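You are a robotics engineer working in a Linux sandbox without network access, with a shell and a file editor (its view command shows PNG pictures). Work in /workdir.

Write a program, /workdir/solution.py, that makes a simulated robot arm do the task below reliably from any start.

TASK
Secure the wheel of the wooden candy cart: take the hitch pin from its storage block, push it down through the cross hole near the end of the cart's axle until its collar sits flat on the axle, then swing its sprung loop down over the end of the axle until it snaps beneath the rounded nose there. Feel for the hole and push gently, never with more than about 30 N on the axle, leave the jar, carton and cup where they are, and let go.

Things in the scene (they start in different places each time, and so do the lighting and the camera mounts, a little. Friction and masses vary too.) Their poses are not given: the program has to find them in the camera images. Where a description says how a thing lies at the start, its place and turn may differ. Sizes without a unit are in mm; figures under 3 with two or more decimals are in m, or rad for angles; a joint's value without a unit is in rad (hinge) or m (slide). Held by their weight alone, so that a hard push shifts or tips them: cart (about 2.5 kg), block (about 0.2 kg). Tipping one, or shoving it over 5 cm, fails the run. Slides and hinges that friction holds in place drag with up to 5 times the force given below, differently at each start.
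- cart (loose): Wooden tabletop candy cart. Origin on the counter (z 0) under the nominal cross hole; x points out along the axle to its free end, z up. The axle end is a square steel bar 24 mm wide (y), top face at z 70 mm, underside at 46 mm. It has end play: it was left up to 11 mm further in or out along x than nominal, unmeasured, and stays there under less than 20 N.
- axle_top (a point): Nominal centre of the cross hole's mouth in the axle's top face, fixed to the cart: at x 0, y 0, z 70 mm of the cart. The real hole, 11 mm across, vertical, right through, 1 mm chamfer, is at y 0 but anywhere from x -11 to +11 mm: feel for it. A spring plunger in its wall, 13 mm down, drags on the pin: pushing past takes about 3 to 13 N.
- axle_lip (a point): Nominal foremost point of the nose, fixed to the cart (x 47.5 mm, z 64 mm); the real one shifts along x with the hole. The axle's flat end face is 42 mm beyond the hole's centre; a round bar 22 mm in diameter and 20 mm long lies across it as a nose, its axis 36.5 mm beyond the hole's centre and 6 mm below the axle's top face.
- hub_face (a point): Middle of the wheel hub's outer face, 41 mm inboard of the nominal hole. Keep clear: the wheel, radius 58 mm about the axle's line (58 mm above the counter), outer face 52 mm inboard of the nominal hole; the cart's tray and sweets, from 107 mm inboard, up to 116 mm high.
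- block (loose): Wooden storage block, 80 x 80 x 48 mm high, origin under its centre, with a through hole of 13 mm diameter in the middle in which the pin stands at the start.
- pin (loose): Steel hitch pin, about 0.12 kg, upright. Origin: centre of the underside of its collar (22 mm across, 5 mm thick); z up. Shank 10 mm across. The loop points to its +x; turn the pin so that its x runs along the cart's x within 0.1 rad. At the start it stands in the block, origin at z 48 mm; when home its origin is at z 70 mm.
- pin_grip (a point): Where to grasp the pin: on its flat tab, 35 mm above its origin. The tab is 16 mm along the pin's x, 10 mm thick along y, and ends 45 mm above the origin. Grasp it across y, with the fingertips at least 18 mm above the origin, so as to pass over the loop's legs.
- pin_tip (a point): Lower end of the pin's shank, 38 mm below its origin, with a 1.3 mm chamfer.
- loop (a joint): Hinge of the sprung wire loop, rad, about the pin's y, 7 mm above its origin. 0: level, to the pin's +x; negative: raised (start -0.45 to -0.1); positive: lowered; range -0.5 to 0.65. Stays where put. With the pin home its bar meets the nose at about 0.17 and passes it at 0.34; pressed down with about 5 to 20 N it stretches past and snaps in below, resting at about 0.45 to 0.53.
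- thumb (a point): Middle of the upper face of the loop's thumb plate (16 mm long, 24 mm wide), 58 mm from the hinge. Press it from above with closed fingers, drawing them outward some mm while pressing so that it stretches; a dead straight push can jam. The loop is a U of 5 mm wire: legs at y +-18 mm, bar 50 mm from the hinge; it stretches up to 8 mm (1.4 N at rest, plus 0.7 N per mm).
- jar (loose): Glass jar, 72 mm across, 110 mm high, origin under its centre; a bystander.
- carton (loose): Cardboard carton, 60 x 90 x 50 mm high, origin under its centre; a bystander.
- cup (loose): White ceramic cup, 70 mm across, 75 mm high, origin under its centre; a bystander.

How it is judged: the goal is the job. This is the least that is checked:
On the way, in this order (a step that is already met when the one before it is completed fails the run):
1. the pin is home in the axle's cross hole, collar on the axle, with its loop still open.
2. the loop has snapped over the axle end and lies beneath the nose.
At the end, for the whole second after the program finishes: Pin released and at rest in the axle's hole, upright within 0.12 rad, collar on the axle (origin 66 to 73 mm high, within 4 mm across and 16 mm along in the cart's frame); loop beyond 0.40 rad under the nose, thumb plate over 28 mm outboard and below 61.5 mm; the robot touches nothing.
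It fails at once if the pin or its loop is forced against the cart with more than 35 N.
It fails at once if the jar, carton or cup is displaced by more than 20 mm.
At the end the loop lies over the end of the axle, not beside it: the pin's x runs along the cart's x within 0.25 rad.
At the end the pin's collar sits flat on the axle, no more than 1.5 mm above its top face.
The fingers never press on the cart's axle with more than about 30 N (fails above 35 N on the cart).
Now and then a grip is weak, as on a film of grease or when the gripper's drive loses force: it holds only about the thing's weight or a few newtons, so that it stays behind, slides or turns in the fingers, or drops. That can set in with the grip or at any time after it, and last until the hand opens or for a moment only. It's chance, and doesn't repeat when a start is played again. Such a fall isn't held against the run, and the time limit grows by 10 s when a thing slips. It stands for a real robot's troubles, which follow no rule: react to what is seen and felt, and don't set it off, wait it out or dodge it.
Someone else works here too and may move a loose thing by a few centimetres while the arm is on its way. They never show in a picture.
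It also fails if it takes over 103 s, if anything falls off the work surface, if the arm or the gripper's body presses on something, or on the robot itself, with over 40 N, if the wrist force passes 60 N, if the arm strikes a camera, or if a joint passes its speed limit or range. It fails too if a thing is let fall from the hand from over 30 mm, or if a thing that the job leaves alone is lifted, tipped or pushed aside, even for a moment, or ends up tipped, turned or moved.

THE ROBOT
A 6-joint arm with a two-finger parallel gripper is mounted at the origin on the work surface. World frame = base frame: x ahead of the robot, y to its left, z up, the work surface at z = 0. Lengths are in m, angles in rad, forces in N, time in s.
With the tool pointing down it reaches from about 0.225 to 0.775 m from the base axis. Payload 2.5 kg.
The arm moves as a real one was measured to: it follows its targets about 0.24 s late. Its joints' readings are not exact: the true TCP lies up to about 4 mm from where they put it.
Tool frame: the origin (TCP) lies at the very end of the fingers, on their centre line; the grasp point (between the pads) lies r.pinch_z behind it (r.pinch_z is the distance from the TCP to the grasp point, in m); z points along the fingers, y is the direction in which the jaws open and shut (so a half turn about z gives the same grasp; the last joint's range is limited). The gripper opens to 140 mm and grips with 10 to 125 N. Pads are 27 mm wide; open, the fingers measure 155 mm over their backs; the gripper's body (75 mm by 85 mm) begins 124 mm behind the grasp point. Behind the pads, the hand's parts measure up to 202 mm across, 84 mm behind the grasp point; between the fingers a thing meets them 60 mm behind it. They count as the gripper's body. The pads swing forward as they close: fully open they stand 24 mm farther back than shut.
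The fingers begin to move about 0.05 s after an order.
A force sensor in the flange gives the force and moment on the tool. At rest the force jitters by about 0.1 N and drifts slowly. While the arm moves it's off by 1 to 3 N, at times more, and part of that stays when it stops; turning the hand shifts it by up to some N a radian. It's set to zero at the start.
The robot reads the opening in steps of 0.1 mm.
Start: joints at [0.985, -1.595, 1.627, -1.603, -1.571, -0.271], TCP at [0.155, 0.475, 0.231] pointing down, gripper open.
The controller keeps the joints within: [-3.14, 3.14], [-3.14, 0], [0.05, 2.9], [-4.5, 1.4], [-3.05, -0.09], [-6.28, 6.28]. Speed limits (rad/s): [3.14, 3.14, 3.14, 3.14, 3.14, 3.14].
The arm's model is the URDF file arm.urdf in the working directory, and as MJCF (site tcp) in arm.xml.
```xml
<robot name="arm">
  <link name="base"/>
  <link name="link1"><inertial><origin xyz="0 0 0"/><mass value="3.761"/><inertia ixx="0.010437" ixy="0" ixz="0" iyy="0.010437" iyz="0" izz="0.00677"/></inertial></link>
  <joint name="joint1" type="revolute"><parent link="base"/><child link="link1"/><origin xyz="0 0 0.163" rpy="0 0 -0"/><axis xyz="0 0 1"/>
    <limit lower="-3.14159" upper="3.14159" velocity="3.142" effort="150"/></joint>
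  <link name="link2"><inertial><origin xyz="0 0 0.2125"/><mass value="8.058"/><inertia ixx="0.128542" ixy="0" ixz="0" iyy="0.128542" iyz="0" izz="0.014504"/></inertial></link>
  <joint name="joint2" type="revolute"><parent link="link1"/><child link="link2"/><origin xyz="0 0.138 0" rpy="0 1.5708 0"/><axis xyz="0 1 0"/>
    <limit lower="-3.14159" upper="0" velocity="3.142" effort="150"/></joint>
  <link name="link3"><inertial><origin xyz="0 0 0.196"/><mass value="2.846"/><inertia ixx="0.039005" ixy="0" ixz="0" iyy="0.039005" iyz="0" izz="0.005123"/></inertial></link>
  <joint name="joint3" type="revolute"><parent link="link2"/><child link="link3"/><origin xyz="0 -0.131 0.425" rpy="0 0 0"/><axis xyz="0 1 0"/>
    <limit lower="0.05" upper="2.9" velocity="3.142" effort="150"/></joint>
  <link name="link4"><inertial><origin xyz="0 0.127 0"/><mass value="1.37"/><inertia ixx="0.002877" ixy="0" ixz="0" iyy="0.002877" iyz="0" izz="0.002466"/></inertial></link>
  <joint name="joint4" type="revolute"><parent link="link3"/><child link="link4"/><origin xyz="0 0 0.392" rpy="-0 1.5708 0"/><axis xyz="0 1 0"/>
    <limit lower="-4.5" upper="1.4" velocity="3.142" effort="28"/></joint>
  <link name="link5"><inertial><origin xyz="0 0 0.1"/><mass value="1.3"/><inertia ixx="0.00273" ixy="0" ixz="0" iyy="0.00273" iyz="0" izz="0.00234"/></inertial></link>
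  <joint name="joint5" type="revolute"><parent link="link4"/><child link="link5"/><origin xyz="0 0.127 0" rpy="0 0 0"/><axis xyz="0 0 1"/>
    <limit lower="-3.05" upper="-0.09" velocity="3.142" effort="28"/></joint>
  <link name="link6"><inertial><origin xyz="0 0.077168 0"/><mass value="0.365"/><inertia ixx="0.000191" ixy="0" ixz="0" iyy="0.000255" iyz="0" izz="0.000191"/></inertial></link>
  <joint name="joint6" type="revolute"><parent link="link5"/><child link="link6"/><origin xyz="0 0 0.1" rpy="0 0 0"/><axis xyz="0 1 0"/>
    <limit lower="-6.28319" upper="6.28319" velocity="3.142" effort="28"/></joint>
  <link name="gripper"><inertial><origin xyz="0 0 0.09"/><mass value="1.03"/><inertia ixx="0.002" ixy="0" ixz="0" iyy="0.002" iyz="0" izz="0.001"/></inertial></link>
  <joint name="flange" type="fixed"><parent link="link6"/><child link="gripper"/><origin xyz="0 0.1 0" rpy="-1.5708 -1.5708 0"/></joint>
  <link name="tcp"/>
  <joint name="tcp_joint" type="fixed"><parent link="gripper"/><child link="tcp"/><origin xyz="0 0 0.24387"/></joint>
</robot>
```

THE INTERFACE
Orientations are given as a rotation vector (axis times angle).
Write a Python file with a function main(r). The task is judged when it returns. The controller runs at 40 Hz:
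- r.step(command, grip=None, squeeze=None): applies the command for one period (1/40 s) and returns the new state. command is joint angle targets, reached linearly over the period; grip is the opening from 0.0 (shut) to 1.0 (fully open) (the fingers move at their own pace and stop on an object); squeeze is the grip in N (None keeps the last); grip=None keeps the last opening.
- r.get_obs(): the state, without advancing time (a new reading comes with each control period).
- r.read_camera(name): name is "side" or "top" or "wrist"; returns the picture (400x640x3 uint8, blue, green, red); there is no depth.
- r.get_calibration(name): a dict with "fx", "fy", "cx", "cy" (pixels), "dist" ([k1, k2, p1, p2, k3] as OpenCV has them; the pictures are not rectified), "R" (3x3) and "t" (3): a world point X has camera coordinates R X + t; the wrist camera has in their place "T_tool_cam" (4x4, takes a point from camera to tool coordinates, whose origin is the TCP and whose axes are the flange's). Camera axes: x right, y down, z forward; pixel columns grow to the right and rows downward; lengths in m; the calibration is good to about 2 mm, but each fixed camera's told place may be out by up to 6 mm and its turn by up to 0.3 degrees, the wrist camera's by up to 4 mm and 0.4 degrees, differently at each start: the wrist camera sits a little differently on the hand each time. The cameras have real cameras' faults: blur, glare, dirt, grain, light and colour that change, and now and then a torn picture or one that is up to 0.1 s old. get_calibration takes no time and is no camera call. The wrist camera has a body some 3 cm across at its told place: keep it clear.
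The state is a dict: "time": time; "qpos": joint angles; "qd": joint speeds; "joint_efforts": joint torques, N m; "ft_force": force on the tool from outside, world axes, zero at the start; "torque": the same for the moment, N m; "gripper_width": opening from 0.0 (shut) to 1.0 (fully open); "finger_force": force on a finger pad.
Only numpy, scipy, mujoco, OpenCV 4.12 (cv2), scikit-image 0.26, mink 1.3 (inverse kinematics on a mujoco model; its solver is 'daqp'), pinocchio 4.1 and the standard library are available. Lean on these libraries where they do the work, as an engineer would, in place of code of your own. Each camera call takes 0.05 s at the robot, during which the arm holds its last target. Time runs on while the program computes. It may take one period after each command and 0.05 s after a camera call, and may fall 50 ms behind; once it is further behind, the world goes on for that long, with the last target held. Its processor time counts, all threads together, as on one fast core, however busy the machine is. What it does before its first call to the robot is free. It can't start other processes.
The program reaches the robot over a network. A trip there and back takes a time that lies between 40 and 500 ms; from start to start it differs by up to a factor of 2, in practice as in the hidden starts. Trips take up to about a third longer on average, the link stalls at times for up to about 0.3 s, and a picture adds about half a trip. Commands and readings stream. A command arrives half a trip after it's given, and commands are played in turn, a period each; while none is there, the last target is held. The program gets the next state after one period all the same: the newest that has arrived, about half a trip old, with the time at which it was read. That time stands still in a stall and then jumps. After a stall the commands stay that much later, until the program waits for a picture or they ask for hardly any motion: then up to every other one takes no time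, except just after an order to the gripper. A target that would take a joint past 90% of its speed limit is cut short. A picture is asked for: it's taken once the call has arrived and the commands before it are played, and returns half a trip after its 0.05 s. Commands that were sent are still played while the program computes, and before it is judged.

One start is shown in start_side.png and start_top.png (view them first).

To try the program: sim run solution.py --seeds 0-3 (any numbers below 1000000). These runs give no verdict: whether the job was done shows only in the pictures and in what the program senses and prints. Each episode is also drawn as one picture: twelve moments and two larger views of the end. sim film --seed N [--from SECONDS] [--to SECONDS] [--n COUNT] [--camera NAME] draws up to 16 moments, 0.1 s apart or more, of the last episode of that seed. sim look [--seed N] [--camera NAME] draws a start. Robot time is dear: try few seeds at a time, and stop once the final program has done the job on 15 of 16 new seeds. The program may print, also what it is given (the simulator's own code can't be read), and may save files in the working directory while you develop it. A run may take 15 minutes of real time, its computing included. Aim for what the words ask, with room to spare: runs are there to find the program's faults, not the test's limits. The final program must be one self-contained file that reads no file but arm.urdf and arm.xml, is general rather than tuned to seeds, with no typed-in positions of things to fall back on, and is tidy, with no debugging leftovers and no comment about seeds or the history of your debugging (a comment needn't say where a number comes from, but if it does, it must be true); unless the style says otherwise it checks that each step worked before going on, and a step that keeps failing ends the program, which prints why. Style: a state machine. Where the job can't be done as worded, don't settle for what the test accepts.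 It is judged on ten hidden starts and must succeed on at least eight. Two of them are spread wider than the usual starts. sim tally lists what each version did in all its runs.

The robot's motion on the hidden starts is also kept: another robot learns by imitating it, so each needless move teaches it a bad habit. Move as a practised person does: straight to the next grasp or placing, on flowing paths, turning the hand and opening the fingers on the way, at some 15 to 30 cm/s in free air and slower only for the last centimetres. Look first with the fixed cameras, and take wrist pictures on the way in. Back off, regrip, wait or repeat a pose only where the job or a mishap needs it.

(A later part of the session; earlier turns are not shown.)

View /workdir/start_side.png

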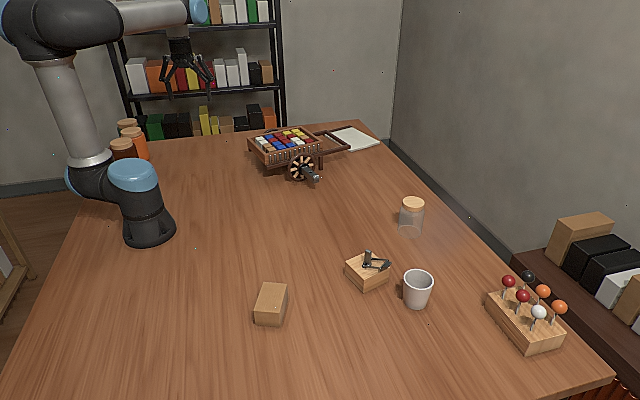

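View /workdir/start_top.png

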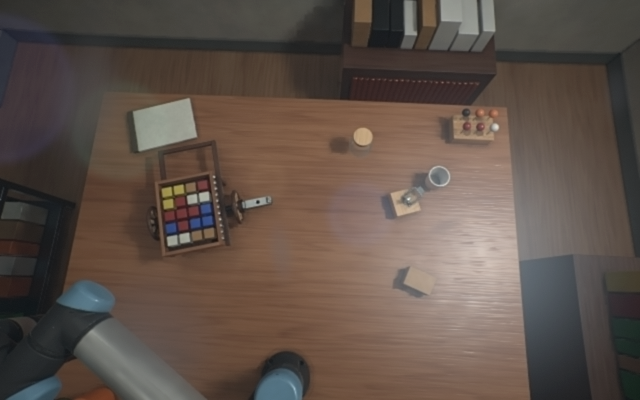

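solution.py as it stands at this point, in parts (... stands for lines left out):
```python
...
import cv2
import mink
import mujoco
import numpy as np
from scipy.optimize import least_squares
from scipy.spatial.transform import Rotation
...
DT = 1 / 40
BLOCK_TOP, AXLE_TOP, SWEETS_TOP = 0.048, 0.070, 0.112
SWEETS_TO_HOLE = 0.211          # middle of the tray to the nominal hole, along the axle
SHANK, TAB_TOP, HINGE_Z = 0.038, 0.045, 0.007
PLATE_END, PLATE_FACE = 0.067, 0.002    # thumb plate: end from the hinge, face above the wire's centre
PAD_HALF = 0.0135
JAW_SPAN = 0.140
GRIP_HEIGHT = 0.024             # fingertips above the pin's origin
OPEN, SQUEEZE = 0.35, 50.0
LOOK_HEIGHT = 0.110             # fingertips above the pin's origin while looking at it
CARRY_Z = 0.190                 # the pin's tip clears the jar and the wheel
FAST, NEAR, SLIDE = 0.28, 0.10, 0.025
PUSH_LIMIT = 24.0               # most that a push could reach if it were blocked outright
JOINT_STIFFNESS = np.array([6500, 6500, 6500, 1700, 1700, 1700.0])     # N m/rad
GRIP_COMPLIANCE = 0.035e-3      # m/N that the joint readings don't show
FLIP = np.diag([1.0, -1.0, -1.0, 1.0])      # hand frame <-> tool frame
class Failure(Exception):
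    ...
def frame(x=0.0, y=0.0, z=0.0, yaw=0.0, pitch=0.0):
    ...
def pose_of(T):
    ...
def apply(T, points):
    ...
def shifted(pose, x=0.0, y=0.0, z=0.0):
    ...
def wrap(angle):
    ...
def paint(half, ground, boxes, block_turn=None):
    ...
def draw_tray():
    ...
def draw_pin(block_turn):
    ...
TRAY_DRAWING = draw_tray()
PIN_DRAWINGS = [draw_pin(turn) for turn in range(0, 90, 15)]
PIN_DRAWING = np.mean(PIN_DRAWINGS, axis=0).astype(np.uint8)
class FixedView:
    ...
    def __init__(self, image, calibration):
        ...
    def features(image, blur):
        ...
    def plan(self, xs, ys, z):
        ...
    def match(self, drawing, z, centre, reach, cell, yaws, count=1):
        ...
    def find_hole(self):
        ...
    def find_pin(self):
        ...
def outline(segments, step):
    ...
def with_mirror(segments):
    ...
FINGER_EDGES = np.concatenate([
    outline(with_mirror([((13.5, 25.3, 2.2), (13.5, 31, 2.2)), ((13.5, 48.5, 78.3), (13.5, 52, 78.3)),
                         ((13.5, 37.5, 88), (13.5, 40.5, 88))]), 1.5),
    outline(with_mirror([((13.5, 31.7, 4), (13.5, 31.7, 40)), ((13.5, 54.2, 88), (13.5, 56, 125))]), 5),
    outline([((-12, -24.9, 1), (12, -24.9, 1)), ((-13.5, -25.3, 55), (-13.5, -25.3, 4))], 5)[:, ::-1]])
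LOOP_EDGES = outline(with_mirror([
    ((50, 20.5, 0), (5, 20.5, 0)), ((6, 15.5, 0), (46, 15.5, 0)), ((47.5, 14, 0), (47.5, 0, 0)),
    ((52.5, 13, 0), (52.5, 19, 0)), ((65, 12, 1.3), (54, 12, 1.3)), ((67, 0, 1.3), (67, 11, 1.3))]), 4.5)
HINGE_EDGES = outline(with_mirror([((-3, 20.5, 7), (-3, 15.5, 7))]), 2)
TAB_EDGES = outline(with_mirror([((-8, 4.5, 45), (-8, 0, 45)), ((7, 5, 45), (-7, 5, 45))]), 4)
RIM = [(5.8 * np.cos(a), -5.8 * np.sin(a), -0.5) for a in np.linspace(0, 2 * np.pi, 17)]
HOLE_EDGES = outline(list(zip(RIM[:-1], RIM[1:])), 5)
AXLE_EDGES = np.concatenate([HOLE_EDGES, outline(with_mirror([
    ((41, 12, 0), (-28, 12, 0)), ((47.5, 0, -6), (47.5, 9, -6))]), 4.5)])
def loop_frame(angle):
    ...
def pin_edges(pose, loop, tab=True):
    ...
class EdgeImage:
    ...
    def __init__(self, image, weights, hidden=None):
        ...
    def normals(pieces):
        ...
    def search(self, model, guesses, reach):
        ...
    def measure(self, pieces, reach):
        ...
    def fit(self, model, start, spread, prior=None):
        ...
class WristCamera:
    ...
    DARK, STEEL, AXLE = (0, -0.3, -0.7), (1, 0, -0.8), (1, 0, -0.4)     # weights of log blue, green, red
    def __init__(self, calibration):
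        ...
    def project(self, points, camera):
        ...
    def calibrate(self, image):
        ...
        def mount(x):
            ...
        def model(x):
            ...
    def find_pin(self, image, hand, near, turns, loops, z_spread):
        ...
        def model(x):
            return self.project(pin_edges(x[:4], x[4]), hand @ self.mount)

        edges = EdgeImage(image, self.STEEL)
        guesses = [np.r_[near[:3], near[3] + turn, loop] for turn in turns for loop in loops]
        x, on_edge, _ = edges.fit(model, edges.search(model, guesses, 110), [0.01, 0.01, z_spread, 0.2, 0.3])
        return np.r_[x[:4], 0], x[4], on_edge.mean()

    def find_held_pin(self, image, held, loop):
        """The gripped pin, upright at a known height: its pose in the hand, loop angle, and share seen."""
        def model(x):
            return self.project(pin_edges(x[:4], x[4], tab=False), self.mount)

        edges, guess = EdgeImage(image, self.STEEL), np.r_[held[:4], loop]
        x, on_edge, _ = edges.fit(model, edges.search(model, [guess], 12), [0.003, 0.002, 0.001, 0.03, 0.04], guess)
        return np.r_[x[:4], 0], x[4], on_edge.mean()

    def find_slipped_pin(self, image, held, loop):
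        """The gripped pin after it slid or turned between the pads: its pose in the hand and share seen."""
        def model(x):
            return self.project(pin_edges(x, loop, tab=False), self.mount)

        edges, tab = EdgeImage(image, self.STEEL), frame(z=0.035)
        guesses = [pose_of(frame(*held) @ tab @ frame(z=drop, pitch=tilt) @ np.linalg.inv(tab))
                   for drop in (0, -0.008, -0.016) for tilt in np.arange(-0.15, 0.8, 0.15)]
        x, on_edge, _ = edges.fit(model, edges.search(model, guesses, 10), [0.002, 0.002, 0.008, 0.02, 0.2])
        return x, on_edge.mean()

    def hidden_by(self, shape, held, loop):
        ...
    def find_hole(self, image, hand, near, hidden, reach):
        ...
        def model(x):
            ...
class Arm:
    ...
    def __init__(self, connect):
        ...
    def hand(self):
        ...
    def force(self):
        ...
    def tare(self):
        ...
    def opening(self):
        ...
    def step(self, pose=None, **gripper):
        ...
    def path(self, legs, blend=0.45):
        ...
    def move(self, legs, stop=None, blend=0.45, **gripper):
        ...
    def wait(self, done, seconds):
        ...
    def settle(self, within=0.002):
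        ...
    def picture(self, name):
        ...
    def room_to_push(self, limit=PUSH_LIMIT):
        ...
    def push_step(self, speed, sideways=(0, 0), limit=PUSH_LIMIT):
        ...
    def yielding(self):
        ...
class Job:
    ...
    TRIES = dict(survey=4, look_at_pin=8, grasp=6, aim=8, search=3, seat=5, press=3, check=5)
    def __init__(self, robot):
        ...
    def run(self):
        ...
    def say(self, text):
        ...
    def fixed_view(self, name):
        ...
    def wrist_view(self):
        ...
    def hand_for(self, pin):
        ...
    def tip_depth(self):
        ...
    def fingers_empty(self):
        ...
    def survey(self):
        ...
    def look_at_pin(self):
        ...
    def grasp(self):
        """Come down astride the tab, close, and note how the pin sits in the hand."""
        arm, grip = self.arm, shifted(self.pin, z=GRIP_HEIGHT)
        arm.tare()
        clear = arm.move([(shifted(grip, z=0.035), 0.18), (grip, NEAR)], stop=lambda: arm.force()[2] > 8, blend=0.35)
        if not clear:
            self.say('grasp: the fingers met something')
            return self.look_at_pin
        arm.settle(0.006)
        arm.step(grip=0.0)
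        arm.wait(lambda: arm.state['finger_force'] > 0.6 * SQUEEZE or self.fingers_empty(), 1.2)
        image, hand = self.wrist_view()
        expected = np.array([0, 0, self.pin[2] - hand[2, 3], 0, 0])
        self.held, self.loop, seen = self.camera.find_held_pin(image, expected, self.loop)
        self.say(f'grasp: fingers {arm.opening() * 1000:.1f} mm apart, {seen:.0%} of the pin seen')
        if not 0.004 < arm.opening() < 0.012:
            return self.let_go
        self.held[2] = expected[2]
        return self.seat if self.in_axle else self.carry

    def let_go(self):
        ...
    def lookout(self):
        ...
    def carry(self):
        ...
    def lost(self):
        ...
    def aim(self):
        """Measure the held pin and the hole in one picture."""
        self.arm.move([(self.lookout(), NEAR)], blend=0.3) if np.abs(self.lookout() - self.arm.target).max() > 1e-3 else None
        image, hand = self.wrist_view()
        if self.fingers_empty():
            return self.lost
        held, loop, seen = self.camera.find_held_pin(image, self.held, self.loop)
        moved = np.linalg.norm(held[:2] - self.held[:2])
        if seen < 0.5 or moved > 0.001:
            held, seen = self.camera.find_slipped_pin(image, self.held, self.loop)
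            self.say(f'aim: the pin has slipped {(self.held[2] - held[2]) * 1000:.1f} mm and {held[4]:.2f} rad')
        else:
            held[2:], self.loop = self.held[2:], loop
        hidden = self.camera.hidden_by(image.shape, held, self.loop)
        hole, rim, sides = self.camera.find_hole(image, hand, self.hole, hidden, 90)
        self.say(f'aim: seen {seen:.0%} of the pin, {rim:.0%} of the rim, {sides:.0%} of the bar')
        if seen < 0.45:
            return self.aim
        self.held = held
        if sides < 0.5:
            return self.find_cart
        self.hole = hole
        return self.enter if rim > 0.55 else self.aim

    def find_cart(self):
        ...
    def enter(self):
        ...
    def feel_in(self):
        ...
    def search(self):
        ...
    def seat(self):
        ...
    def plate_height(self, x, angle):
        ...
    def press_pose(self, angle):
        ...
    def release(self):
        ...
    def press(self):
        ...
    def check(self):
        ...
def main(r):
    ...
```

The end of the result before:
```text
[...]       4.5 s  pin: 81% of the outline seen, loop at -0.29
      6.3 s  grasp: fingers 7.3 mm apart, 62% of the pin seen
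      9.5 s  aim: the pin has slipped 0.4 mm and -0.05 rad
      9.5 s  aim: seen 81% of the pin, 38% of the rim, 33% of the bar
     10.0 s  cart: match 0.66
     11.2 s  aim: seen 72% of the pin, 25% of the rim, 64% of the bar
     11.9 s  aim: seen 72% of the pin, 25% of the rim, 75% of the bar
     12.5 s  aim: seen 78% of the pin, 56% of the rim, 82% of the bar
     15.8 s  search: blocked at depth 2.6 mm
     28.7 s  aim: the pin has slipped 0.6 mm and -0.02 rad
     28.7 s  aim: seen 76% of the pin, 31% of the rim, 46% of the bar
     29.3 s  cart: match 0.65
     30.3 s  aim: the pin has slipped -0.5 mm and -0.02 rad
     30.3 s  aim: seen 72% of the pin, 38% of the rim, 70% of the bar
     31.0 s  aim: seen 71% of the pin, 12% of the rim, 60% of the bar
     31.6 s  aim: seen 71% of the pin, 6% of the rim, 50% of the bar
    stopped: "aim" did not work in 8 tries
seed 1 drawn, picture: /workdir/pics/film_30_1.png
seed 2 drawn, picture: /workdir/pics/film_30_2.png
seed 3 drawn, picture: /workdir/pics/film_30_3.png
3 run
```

```bash
cd /workdir; cat > lg.py <<'E'
from solution import *
import pickle,sys
np.set_printoptions(precision=1,suppress=True,linewidth=200,formatter={'float':'{:7.1f}'.format})
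M=mujoco.MjModel.from_xml_path('arm.xml'); K=mink.Configuration(M)
def H(q): K.update(q); return K.get_transform_frame_to_world('tcp','site').as_matrix()@FLIP
if __name__=='__main__':
    L,P,C=pickle.load(open(f'e/s{sys.argv[1]}.pkl','rb')); t0,t1,n=float(sys.argv[2]),float(sys.argv[3]),int(sys.argv[4])
    h=[c for c in C if c[0]=='find_hole']; F=frame(*h[-1][3][0]) if h else np.eye(4); I=np.linalg.inv(F); f0=None
    for i,(q,k,o) in enumerate(L):
        if t0<=o['time']<=t1 and (i%n==0 or k):
            if f0 is None: f0=o['ft_force']
            print('%5.2f'%o['time'],(I@H(q))[:3,3]*1e3,(I@H(o['qpos']))[:3,3]*1e3,I[:3,:3]@(o['ft_force']-f0),'%.1f %.0f'%(o['gripper_width']*140,o['finger_force']),k or '')
E
cat > ov.py <<'E'
from lg import *
def tile(im,C,edges,cam,txt,ok=None,box=(250,450,40,270),z=2.4):
    g=np.log(.45)/np.log(max(im[60:220,260:430].mean(),5)/255); im=(255*(im/255.)**np.clip(g,.5,2)).astype(np.uint8)
    im=cv2.resize(im[box[2]:box[3],box[0]:box[1]],None,fx=z,fy=z,interpolation=cv2.INTER_CUBIC)
    for E,T,col in edges:
        for a,b in ((C.project(E,T)-[box[0],box[2]]+.5)*z-.5)*16:
            cv2.line(im,tuple((.75*a+.25*b).round().astype(int)),tuple((.25*a+.75*b).round().astype(int)),col,1,cv2.LINE_AA,4)
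    cv2.putText(im,txt,(3,14),0,.5,(0,255,0),1); return im
def sheet(O,n=4,name='m.png'):
    O=O+[O[0]*0]*(-len(O)%n); cv2.imwrite(name,np.vstack([np.hstack(O[i:i+n]) for i in range(0,len(O),n)]))
if __name__=='__main__':
  O=[]
  for s in sys.argv[1:]:
    L,P,calls=pickle.load(open(f'e/s{s}.pkl','rb'))
    for i,(n,im,o,c) in enumerate(P):
        if n!='wrist': continue
        C=WristCamera(c); E=[]; hand=H(o['qpos']); loop=0
        for f,j,a,out,m in calls:
            if j!=i: continue
            if f=='calibrate': E.append((FINGER_EDGES,m,(255,255,0)))
            if f=='find_pin': E.append((pin_edges(out[0],out[1]),hand@m,(0,0,255)))
            if f=='find_held_pin': E.append((pin_edges(out[0],out[1],False),m,(0,0,255)))
            if f=='find_slipped_pin': E.append((pin_edges(out[0],a[1],False),m,(255,0,255)))
            if f=='find_hole': E.append((apply(frame(*out[0]),AXLE_EDGES),hand@m,(0,255,0)))
        O.append(tile(im,C,E,None,f's{s} t={o["time"]:.1f}'))
  sheet(O[:16])
E
python lg.py 1 9.8 19.5 5; python ov.py 2 3
```

View /workdir/m.png

```text
 9.85 [    0.4    -0.2    65.5] [    0.1    -0.3    71.4] [    0.0     0.0     0.0] 7.3 50 
 9.97 [    0.4    -0.2    65.5] [    0.2    -0.3    67.7] [   -0.2     0.1    -0.6] 7.3 50 
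10.10 [    0.4    -0.2    64.8] [    0.3    -0.3    66.2] [    0.0     0.3    -0.2] 7.3 50 
10.21 [    0.4    -0.2    63.9] [    0.3    -0.2    65.7] [    0.0     0.3     0.3] 7.3 50 
10.35 [    0.4    -0.2    63.2] [    0.4    -0.2    65.0] [    0.2     0.1     0.2] 7.3 50 
10.47 [    0.4    -0.2    62.5] [    0.4    -0.2    64.4] [    0.1     0.3     0.1] 7.3 50 
10.60 [    0.4    -0.2    61.8] [    0.4    -0.2    63.6] [    0.2     0.6     0.1] 7.3 50 
10.72 [    0.4    -0.2    61.1] [    0.4    -0.2    63.0] [   -0.0     0.1     0.1] 7.3 50 
10.86 [    0.4    -0.2    60.5] [    0.4    -0.2    62.2] [   -0.1     0.5     0.2] 7.3 50 
10.96 [    0.4    -0.2    59.8] [    0.4    -0.2    61.7] [   -0.1     0.6     0.3] 7.3 50 
11.10 [    0.4    -0.2    59.1] [    0.4    -0.2    60.9] [   -0.0     0.4     0.2] 7.3 50 
11.22 [    0.4    -0.2    58.4] [    0.4    -0.2    60.2] [    0.0     0.3     0.0] 7.3 50 
11.35 [    0.4    -0.2    57.6] [    0.4    -0.2    59.5] [    0.1     0.6    -0.1] 7.3 50 
11.47 [    0.4    -0.2    55.4] [    0.4    -0.2    58.9] [    0.3     0.5    -0.1] 7.3 50 
11.60 [    0.4    -0.2    52.3] [    0.4    -0.2    58.0] [   -0.1     0.2     0.1] 7.3 50 
11.72 [    0.4    -0.2    49.1] [    0.4    -0.2    56.7] [    0.5     0.0     0.1] 7.3 50 
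11.86 [    0.4    -0.2    46.0] [    0.4    -0.2    54.0] [   -0.1    -0.1     0.3] 7.3 50 
11.97 [    0.4    -0.2    42.9] [    0.5    -0.1    51.5] [    1.1    -0.5     3.7] 7.3 50 
12.11 [    0.4    -0.2    39.8] [    0.7    -0.1    48.4] [    2.2    -0.4     1.9] 7.3 50 
12.22 [    0.4    -0.2    36.6] [    0.8    -0.1    45.5] [    1.7    -0.1     2.9] 7.3 50 
12.35 [    0.4    -0.2    33.5] [    0.8    -0.1    42.4] [    2.4    -0.0     2.3] 7.3 50 
12.47 [    0.5    -0.2    30.4] [    0.8    -0.1    39.5] [    1.9    -0.2     2.8] 7.3 50 
12.60 [    0.5    -0.2    27.9] [    0.8    -0.1    36.2] [    1.8    -0.1     2.9] 7.3 50 
12.72 [    0.5    -0.2    27.0] [    0.9    -0.1    33.0] [    2.1    -0.6     2.7] 7.3 50 
12.84 [    0.5    -0.2    27.9] [    0.9    -0.2    30.4] [    2.1     0.2     2.0] 7.3 50 
12.97 [    0.6    -0.2    26.6] [    0.9    -0.2    28.5] [    2.4     0.1     2.2] 7.3 50 
13.11 [    0.6    -0.2    25.5] [    0.9    -0.2    28.0] [    1.9     0.0     2.1] 7.3 50 
13.22 [    0.6    -0.2    24.9] [    0.9    -0.2    27.4] [    2.1    -0.0     1.9] 7.3 50 
13.35 [    0.6    -0.2    24.1] [    0.9    -0.2    26.4] [    2.1     0.3     2.1] 7.3 50 
13.48 [    0.7    -0.2    23.3] [    1.0    -0.2    25.6] [    2.0    -0.2     1.9] 7.3 50 
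13.60 [    0.7    -0.2    22.5] [    1.0    -0.2    24.9] [    2.0    -0.9     5.5] 7.3 50 
13.72 [    0.7    -0.2    22.1] [    1.1    -0.1    24.7] [    0.4    -4.8    13.9] 7.3 51 
13.85 [    0.7    -0.4    22.1] [    1.2     0.1    24.5] [   -0.9    -7.7    22.5] 7.3 52 
13.95 [    0.7    -0.5    22.1] [    1.2     0.1    24.4] [   -1.5    -9.4    27.1] 7.3 52 {'grip': 0.17}
13.98 [    0.7    -0.5    22.2] [    1.2     0.1    24.4] [   -1.6    -9.6    28.1] 7.3 52 
14.09 [    0.7    -0.5    24.4] [    1.2     0.1    24.3] [   -1.7    -9.0    24.0] 8.3 36 
14.22 [    0.8    -0.5    24.9] [    0.7    -0.4    22.5] [    0.1     0.4     1.0] 23.8 0 
14.35 [    4.3    -0.5    26.9] [    0.7    -0.5    23.4] [    0.0     0.2     1.4] 23.8 0 
14.46 [   15.6    -0.4    30.8] [    0.8    -0.5    24.3] [   -0.6     0.3     0.8] 23.8 0 
14.53 [   21.4    -0.4    31.5] [    1.4    -0.5    24.9] [   -0.7     0.1     0.8] 23.8 0 {'grip': 0.0}
14.61 [   30.3    -0.2    31.8] [    3.3    -0.5    26.0] [   -0.8     0.5     1.0] 23.8 0 
14.73 [   45.3     0.0    31.9] [   10.6    -0.4    28.7] [   -0.8     0.7     0.6] 9.8 2 
14.86 [   59.1     0.2    31.3] [   19.4    -0.5    29.5] [  -14.7     1.3    -8.0] 6.8 49 
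14.98 [   65.4     0.3    27.7] [   34.0    -0.6    29.9] [   -8.1     0.5   -11.1] 6.8 49 
15.10 [   65.8     0.3    21.6] [   46.6    -0.4    29.8] [   -8.7    -0.4    -7.6] 6.8 49 
15.23 [   65.8     0.3    15.4] [   55.8     0.6    28.7] [  -21.9    -0.3    11.4] 6.8 51 
15.35 [   65.8     0.3     9.4] [   60.4     1.3    25.8] [  -14.6     1.3    18.8] 6.8 51 
15.47 [   65.8     0.3     6.1] [   63.9     2.0    22.2] [   -7.6    -0.3    31.1] 6.8 52 
15.53 [   65.8     0.3     5.6] [   65.2     2.4    19.8] [   -3.5     1.4    34.7] 6.8 53 
15.73 [   65.8     0.3     8.1] [   68.9     3.2    14.3] [   11.8    -0.1    50.4] 6.9 56 
15.85 [   65.8     0.3    10.5] [   69.8     3.5    13.1] [   14.9     0.3    52.2] 6.9 56 
15.98 [   65.8     0.3    11.2] [   69.6     3.4    13.3] [   12.2     0.3    47.8] 6.9 56 
16.09 [   65.8     0.3    11.9] [   69.0     3.2    14.2] [    8.7     0.1    44.1] 6.9 56 
16.23 [   65.8     0.3    12.6] [   68.3     3.0    15.0] [    5.8     0.5    41.0] 6.9 55 
16.36 [   65.8     0.3    13.1] [   67.9     2.8    15.6] [    4.2     0.8    38.4] 6.9 55 
16.48 [   65.8     0.3    13.6] [   67.6     2.7    16.0] [    2.7     0.8    36.4] 6.9 55 
16.60 [   65.8     0.3    14.0] [   67.3     2.6    16.4] [    1.4     1.1    34.9] 6.9 54 
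16.73 [   65.8     0.3    14.3] [   67.1     2.6    16.8] [    0.1     1.2    34.1] 6.9 54 
16.85 [   65.8     0.3    14.6] [   66.9     2.5    17.1] [   -0.5     1.2    33.1] 6.9 54 
16.98 [   65.8     0.3    14.9] [   66.7     2.5    17.4] [   -1.1     1.3    32.3] 6.9 54 
17.08 [   65.8     0.3    15.2] [   66.6     2.5    17.6] [   -1.7     1.3    31.8] 6.8 54 
17.23 [   65.8     0.3    15.4] [   66.5     2.4    17.9] [   -2.7     1.5    30.9] 6.8 54 
17.35 [   65.8     0.3    15.6] [   66.3     2.4    18.1] [   -3.0     1.7    30.2] 6.8 54 
17.47 [   65.8     0.3    15.8] [   66.3     2.4    18.3] [   -3.4     1.6    30.0] 6.8 54 
17.61 [   65.8     0.3    15.9] [   66.2     2.3    18.4] [   -4.1     1.4    29.5] 6.8 54 
17.73 [   65.8     0.3    16.1] [   66.1     2.3    18.6] [   -4.5     1.6    29.1] 6.8 54 
17.85 [   65.8     0.3    16.2] [   66.1     2.3    18.7] [   -4.4     1.6    29.2] 6.8 54 
17.97 [   65.8     0.3    16.4] [   66.0     2.2    18.8] [   -4.8     1.6    28.7] 6.8 53 
18.11 [   65.8     0.3    16.4] [   65.9     2.2    18.9] [   -5.1     1.5    28.3] 6.8 53 
18.23 [   65.8     0.3    16.5] [   65.9     2.2    19.0] [   -5.2     1.3    28.1] 6.8 53 
18.36 [   65.8     0.3    16.6] [   65.8     2.2    19.1] [   -5.5     1.3    27.7] 6.8 53 
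18.48 [   65.8     0.3    16.7] [   65.8     2.1    19.1] [   -5.6     1.2    27.7] 6.8 53 
18.60 [   65.8     0.3    16.7] [   65.7     2.1    19.2] [   -5.9     1.2    27.3] 6.8 53 
18.73 [   65.8     0.3    16.8] [   65.7     2.1    19.2] [   -5.6     1.3    27.1] 6.8 53 
18.85 [   65.8     0.3    16.8] [   65.7     2.1    19.3] [   -5.9     1.5    27.1] 6.8 53 
18.98 [   65.8     0.3    16.8] [   65.7     2.1    19.3] [   -6.0     1.2    26.9] 6.8 53 
19.11 [   65.8     0.3    16.8] [   65.7     2.1    19.3] [   -6.0     1.0    26.8] 6.8 53 
19.23 [   65.8     0.3    16.9] [   65.6     2.1    19.3] [   -6.0     1.2    26.5] 6.8 53 
19.34 [   65.8     0.3    16.9] [   65.6     2.1    19.3] [   -6.2     1.2    26.5] 6.8 53 
19.48 [   65.8     0.3    16.9] [   65.6     2.1    19.4] [   -6.0     1.1    26.4] 6.8 53
```

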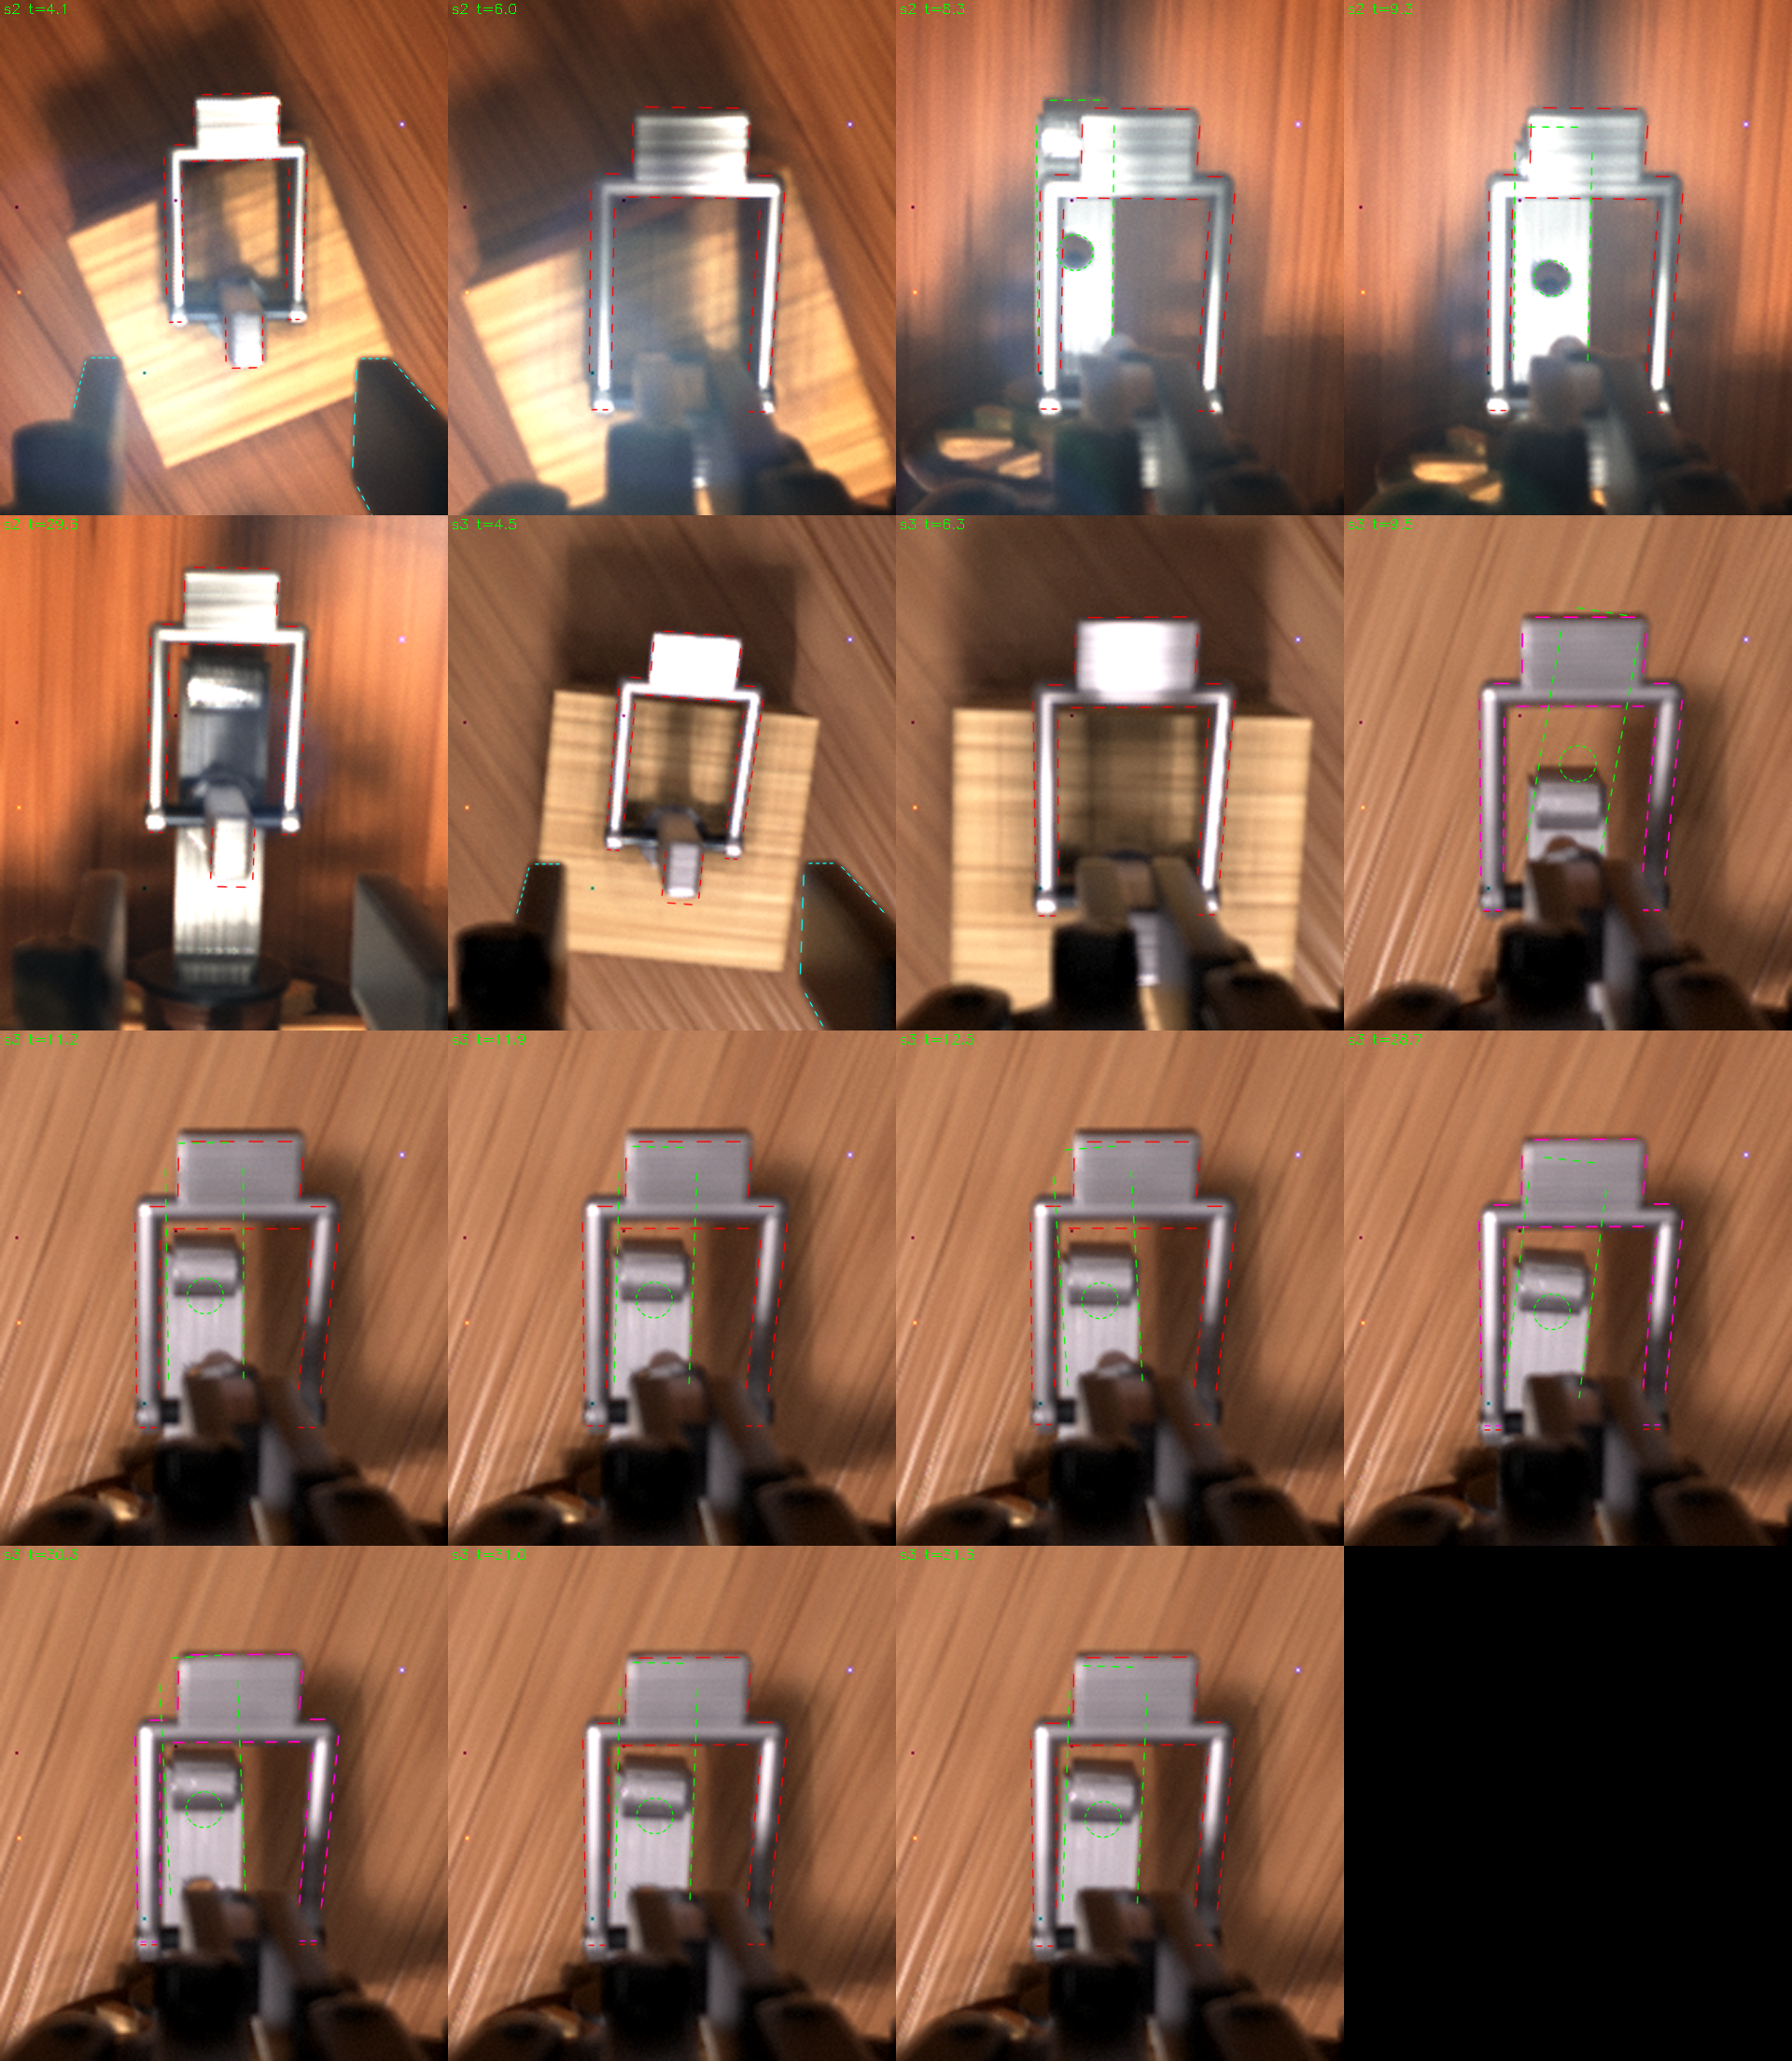

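```bash
cd /workdir; python - <<'E'
from lg import *
I=[pickle.load(open('e/s3.pkl','rb'))[1][-3][1],pickle.load(open('e/s2.pkl','rb'))[1][2][1],pickle.load(open('e/x0.pkl','rb'))[1][5][1],pickle.load(open('e/x0.pkl','rb'))[1][3][1],pickle.load(open('e/x1.pkl','rb'))[1][5][1]]
R=[]
for w in [(1,0,0),(1,0,-.5),(1,0,-1)]:
    O=[]
    for im in I:
        v=EdgeImage(im,w).value[55:240,290:420]; O.append(cv2.resize(cv2.normalize(v,None,0,255,cv2.NORM_MINMAX).astype(np.uint8),None,fx=3,fy=3,interpolation=cv2.INTER_CUBIC))
    R.append(np.hstack(O))
cv2.imwrite('m.png',np.vstack(R))
E
```

View /workdir/m.png

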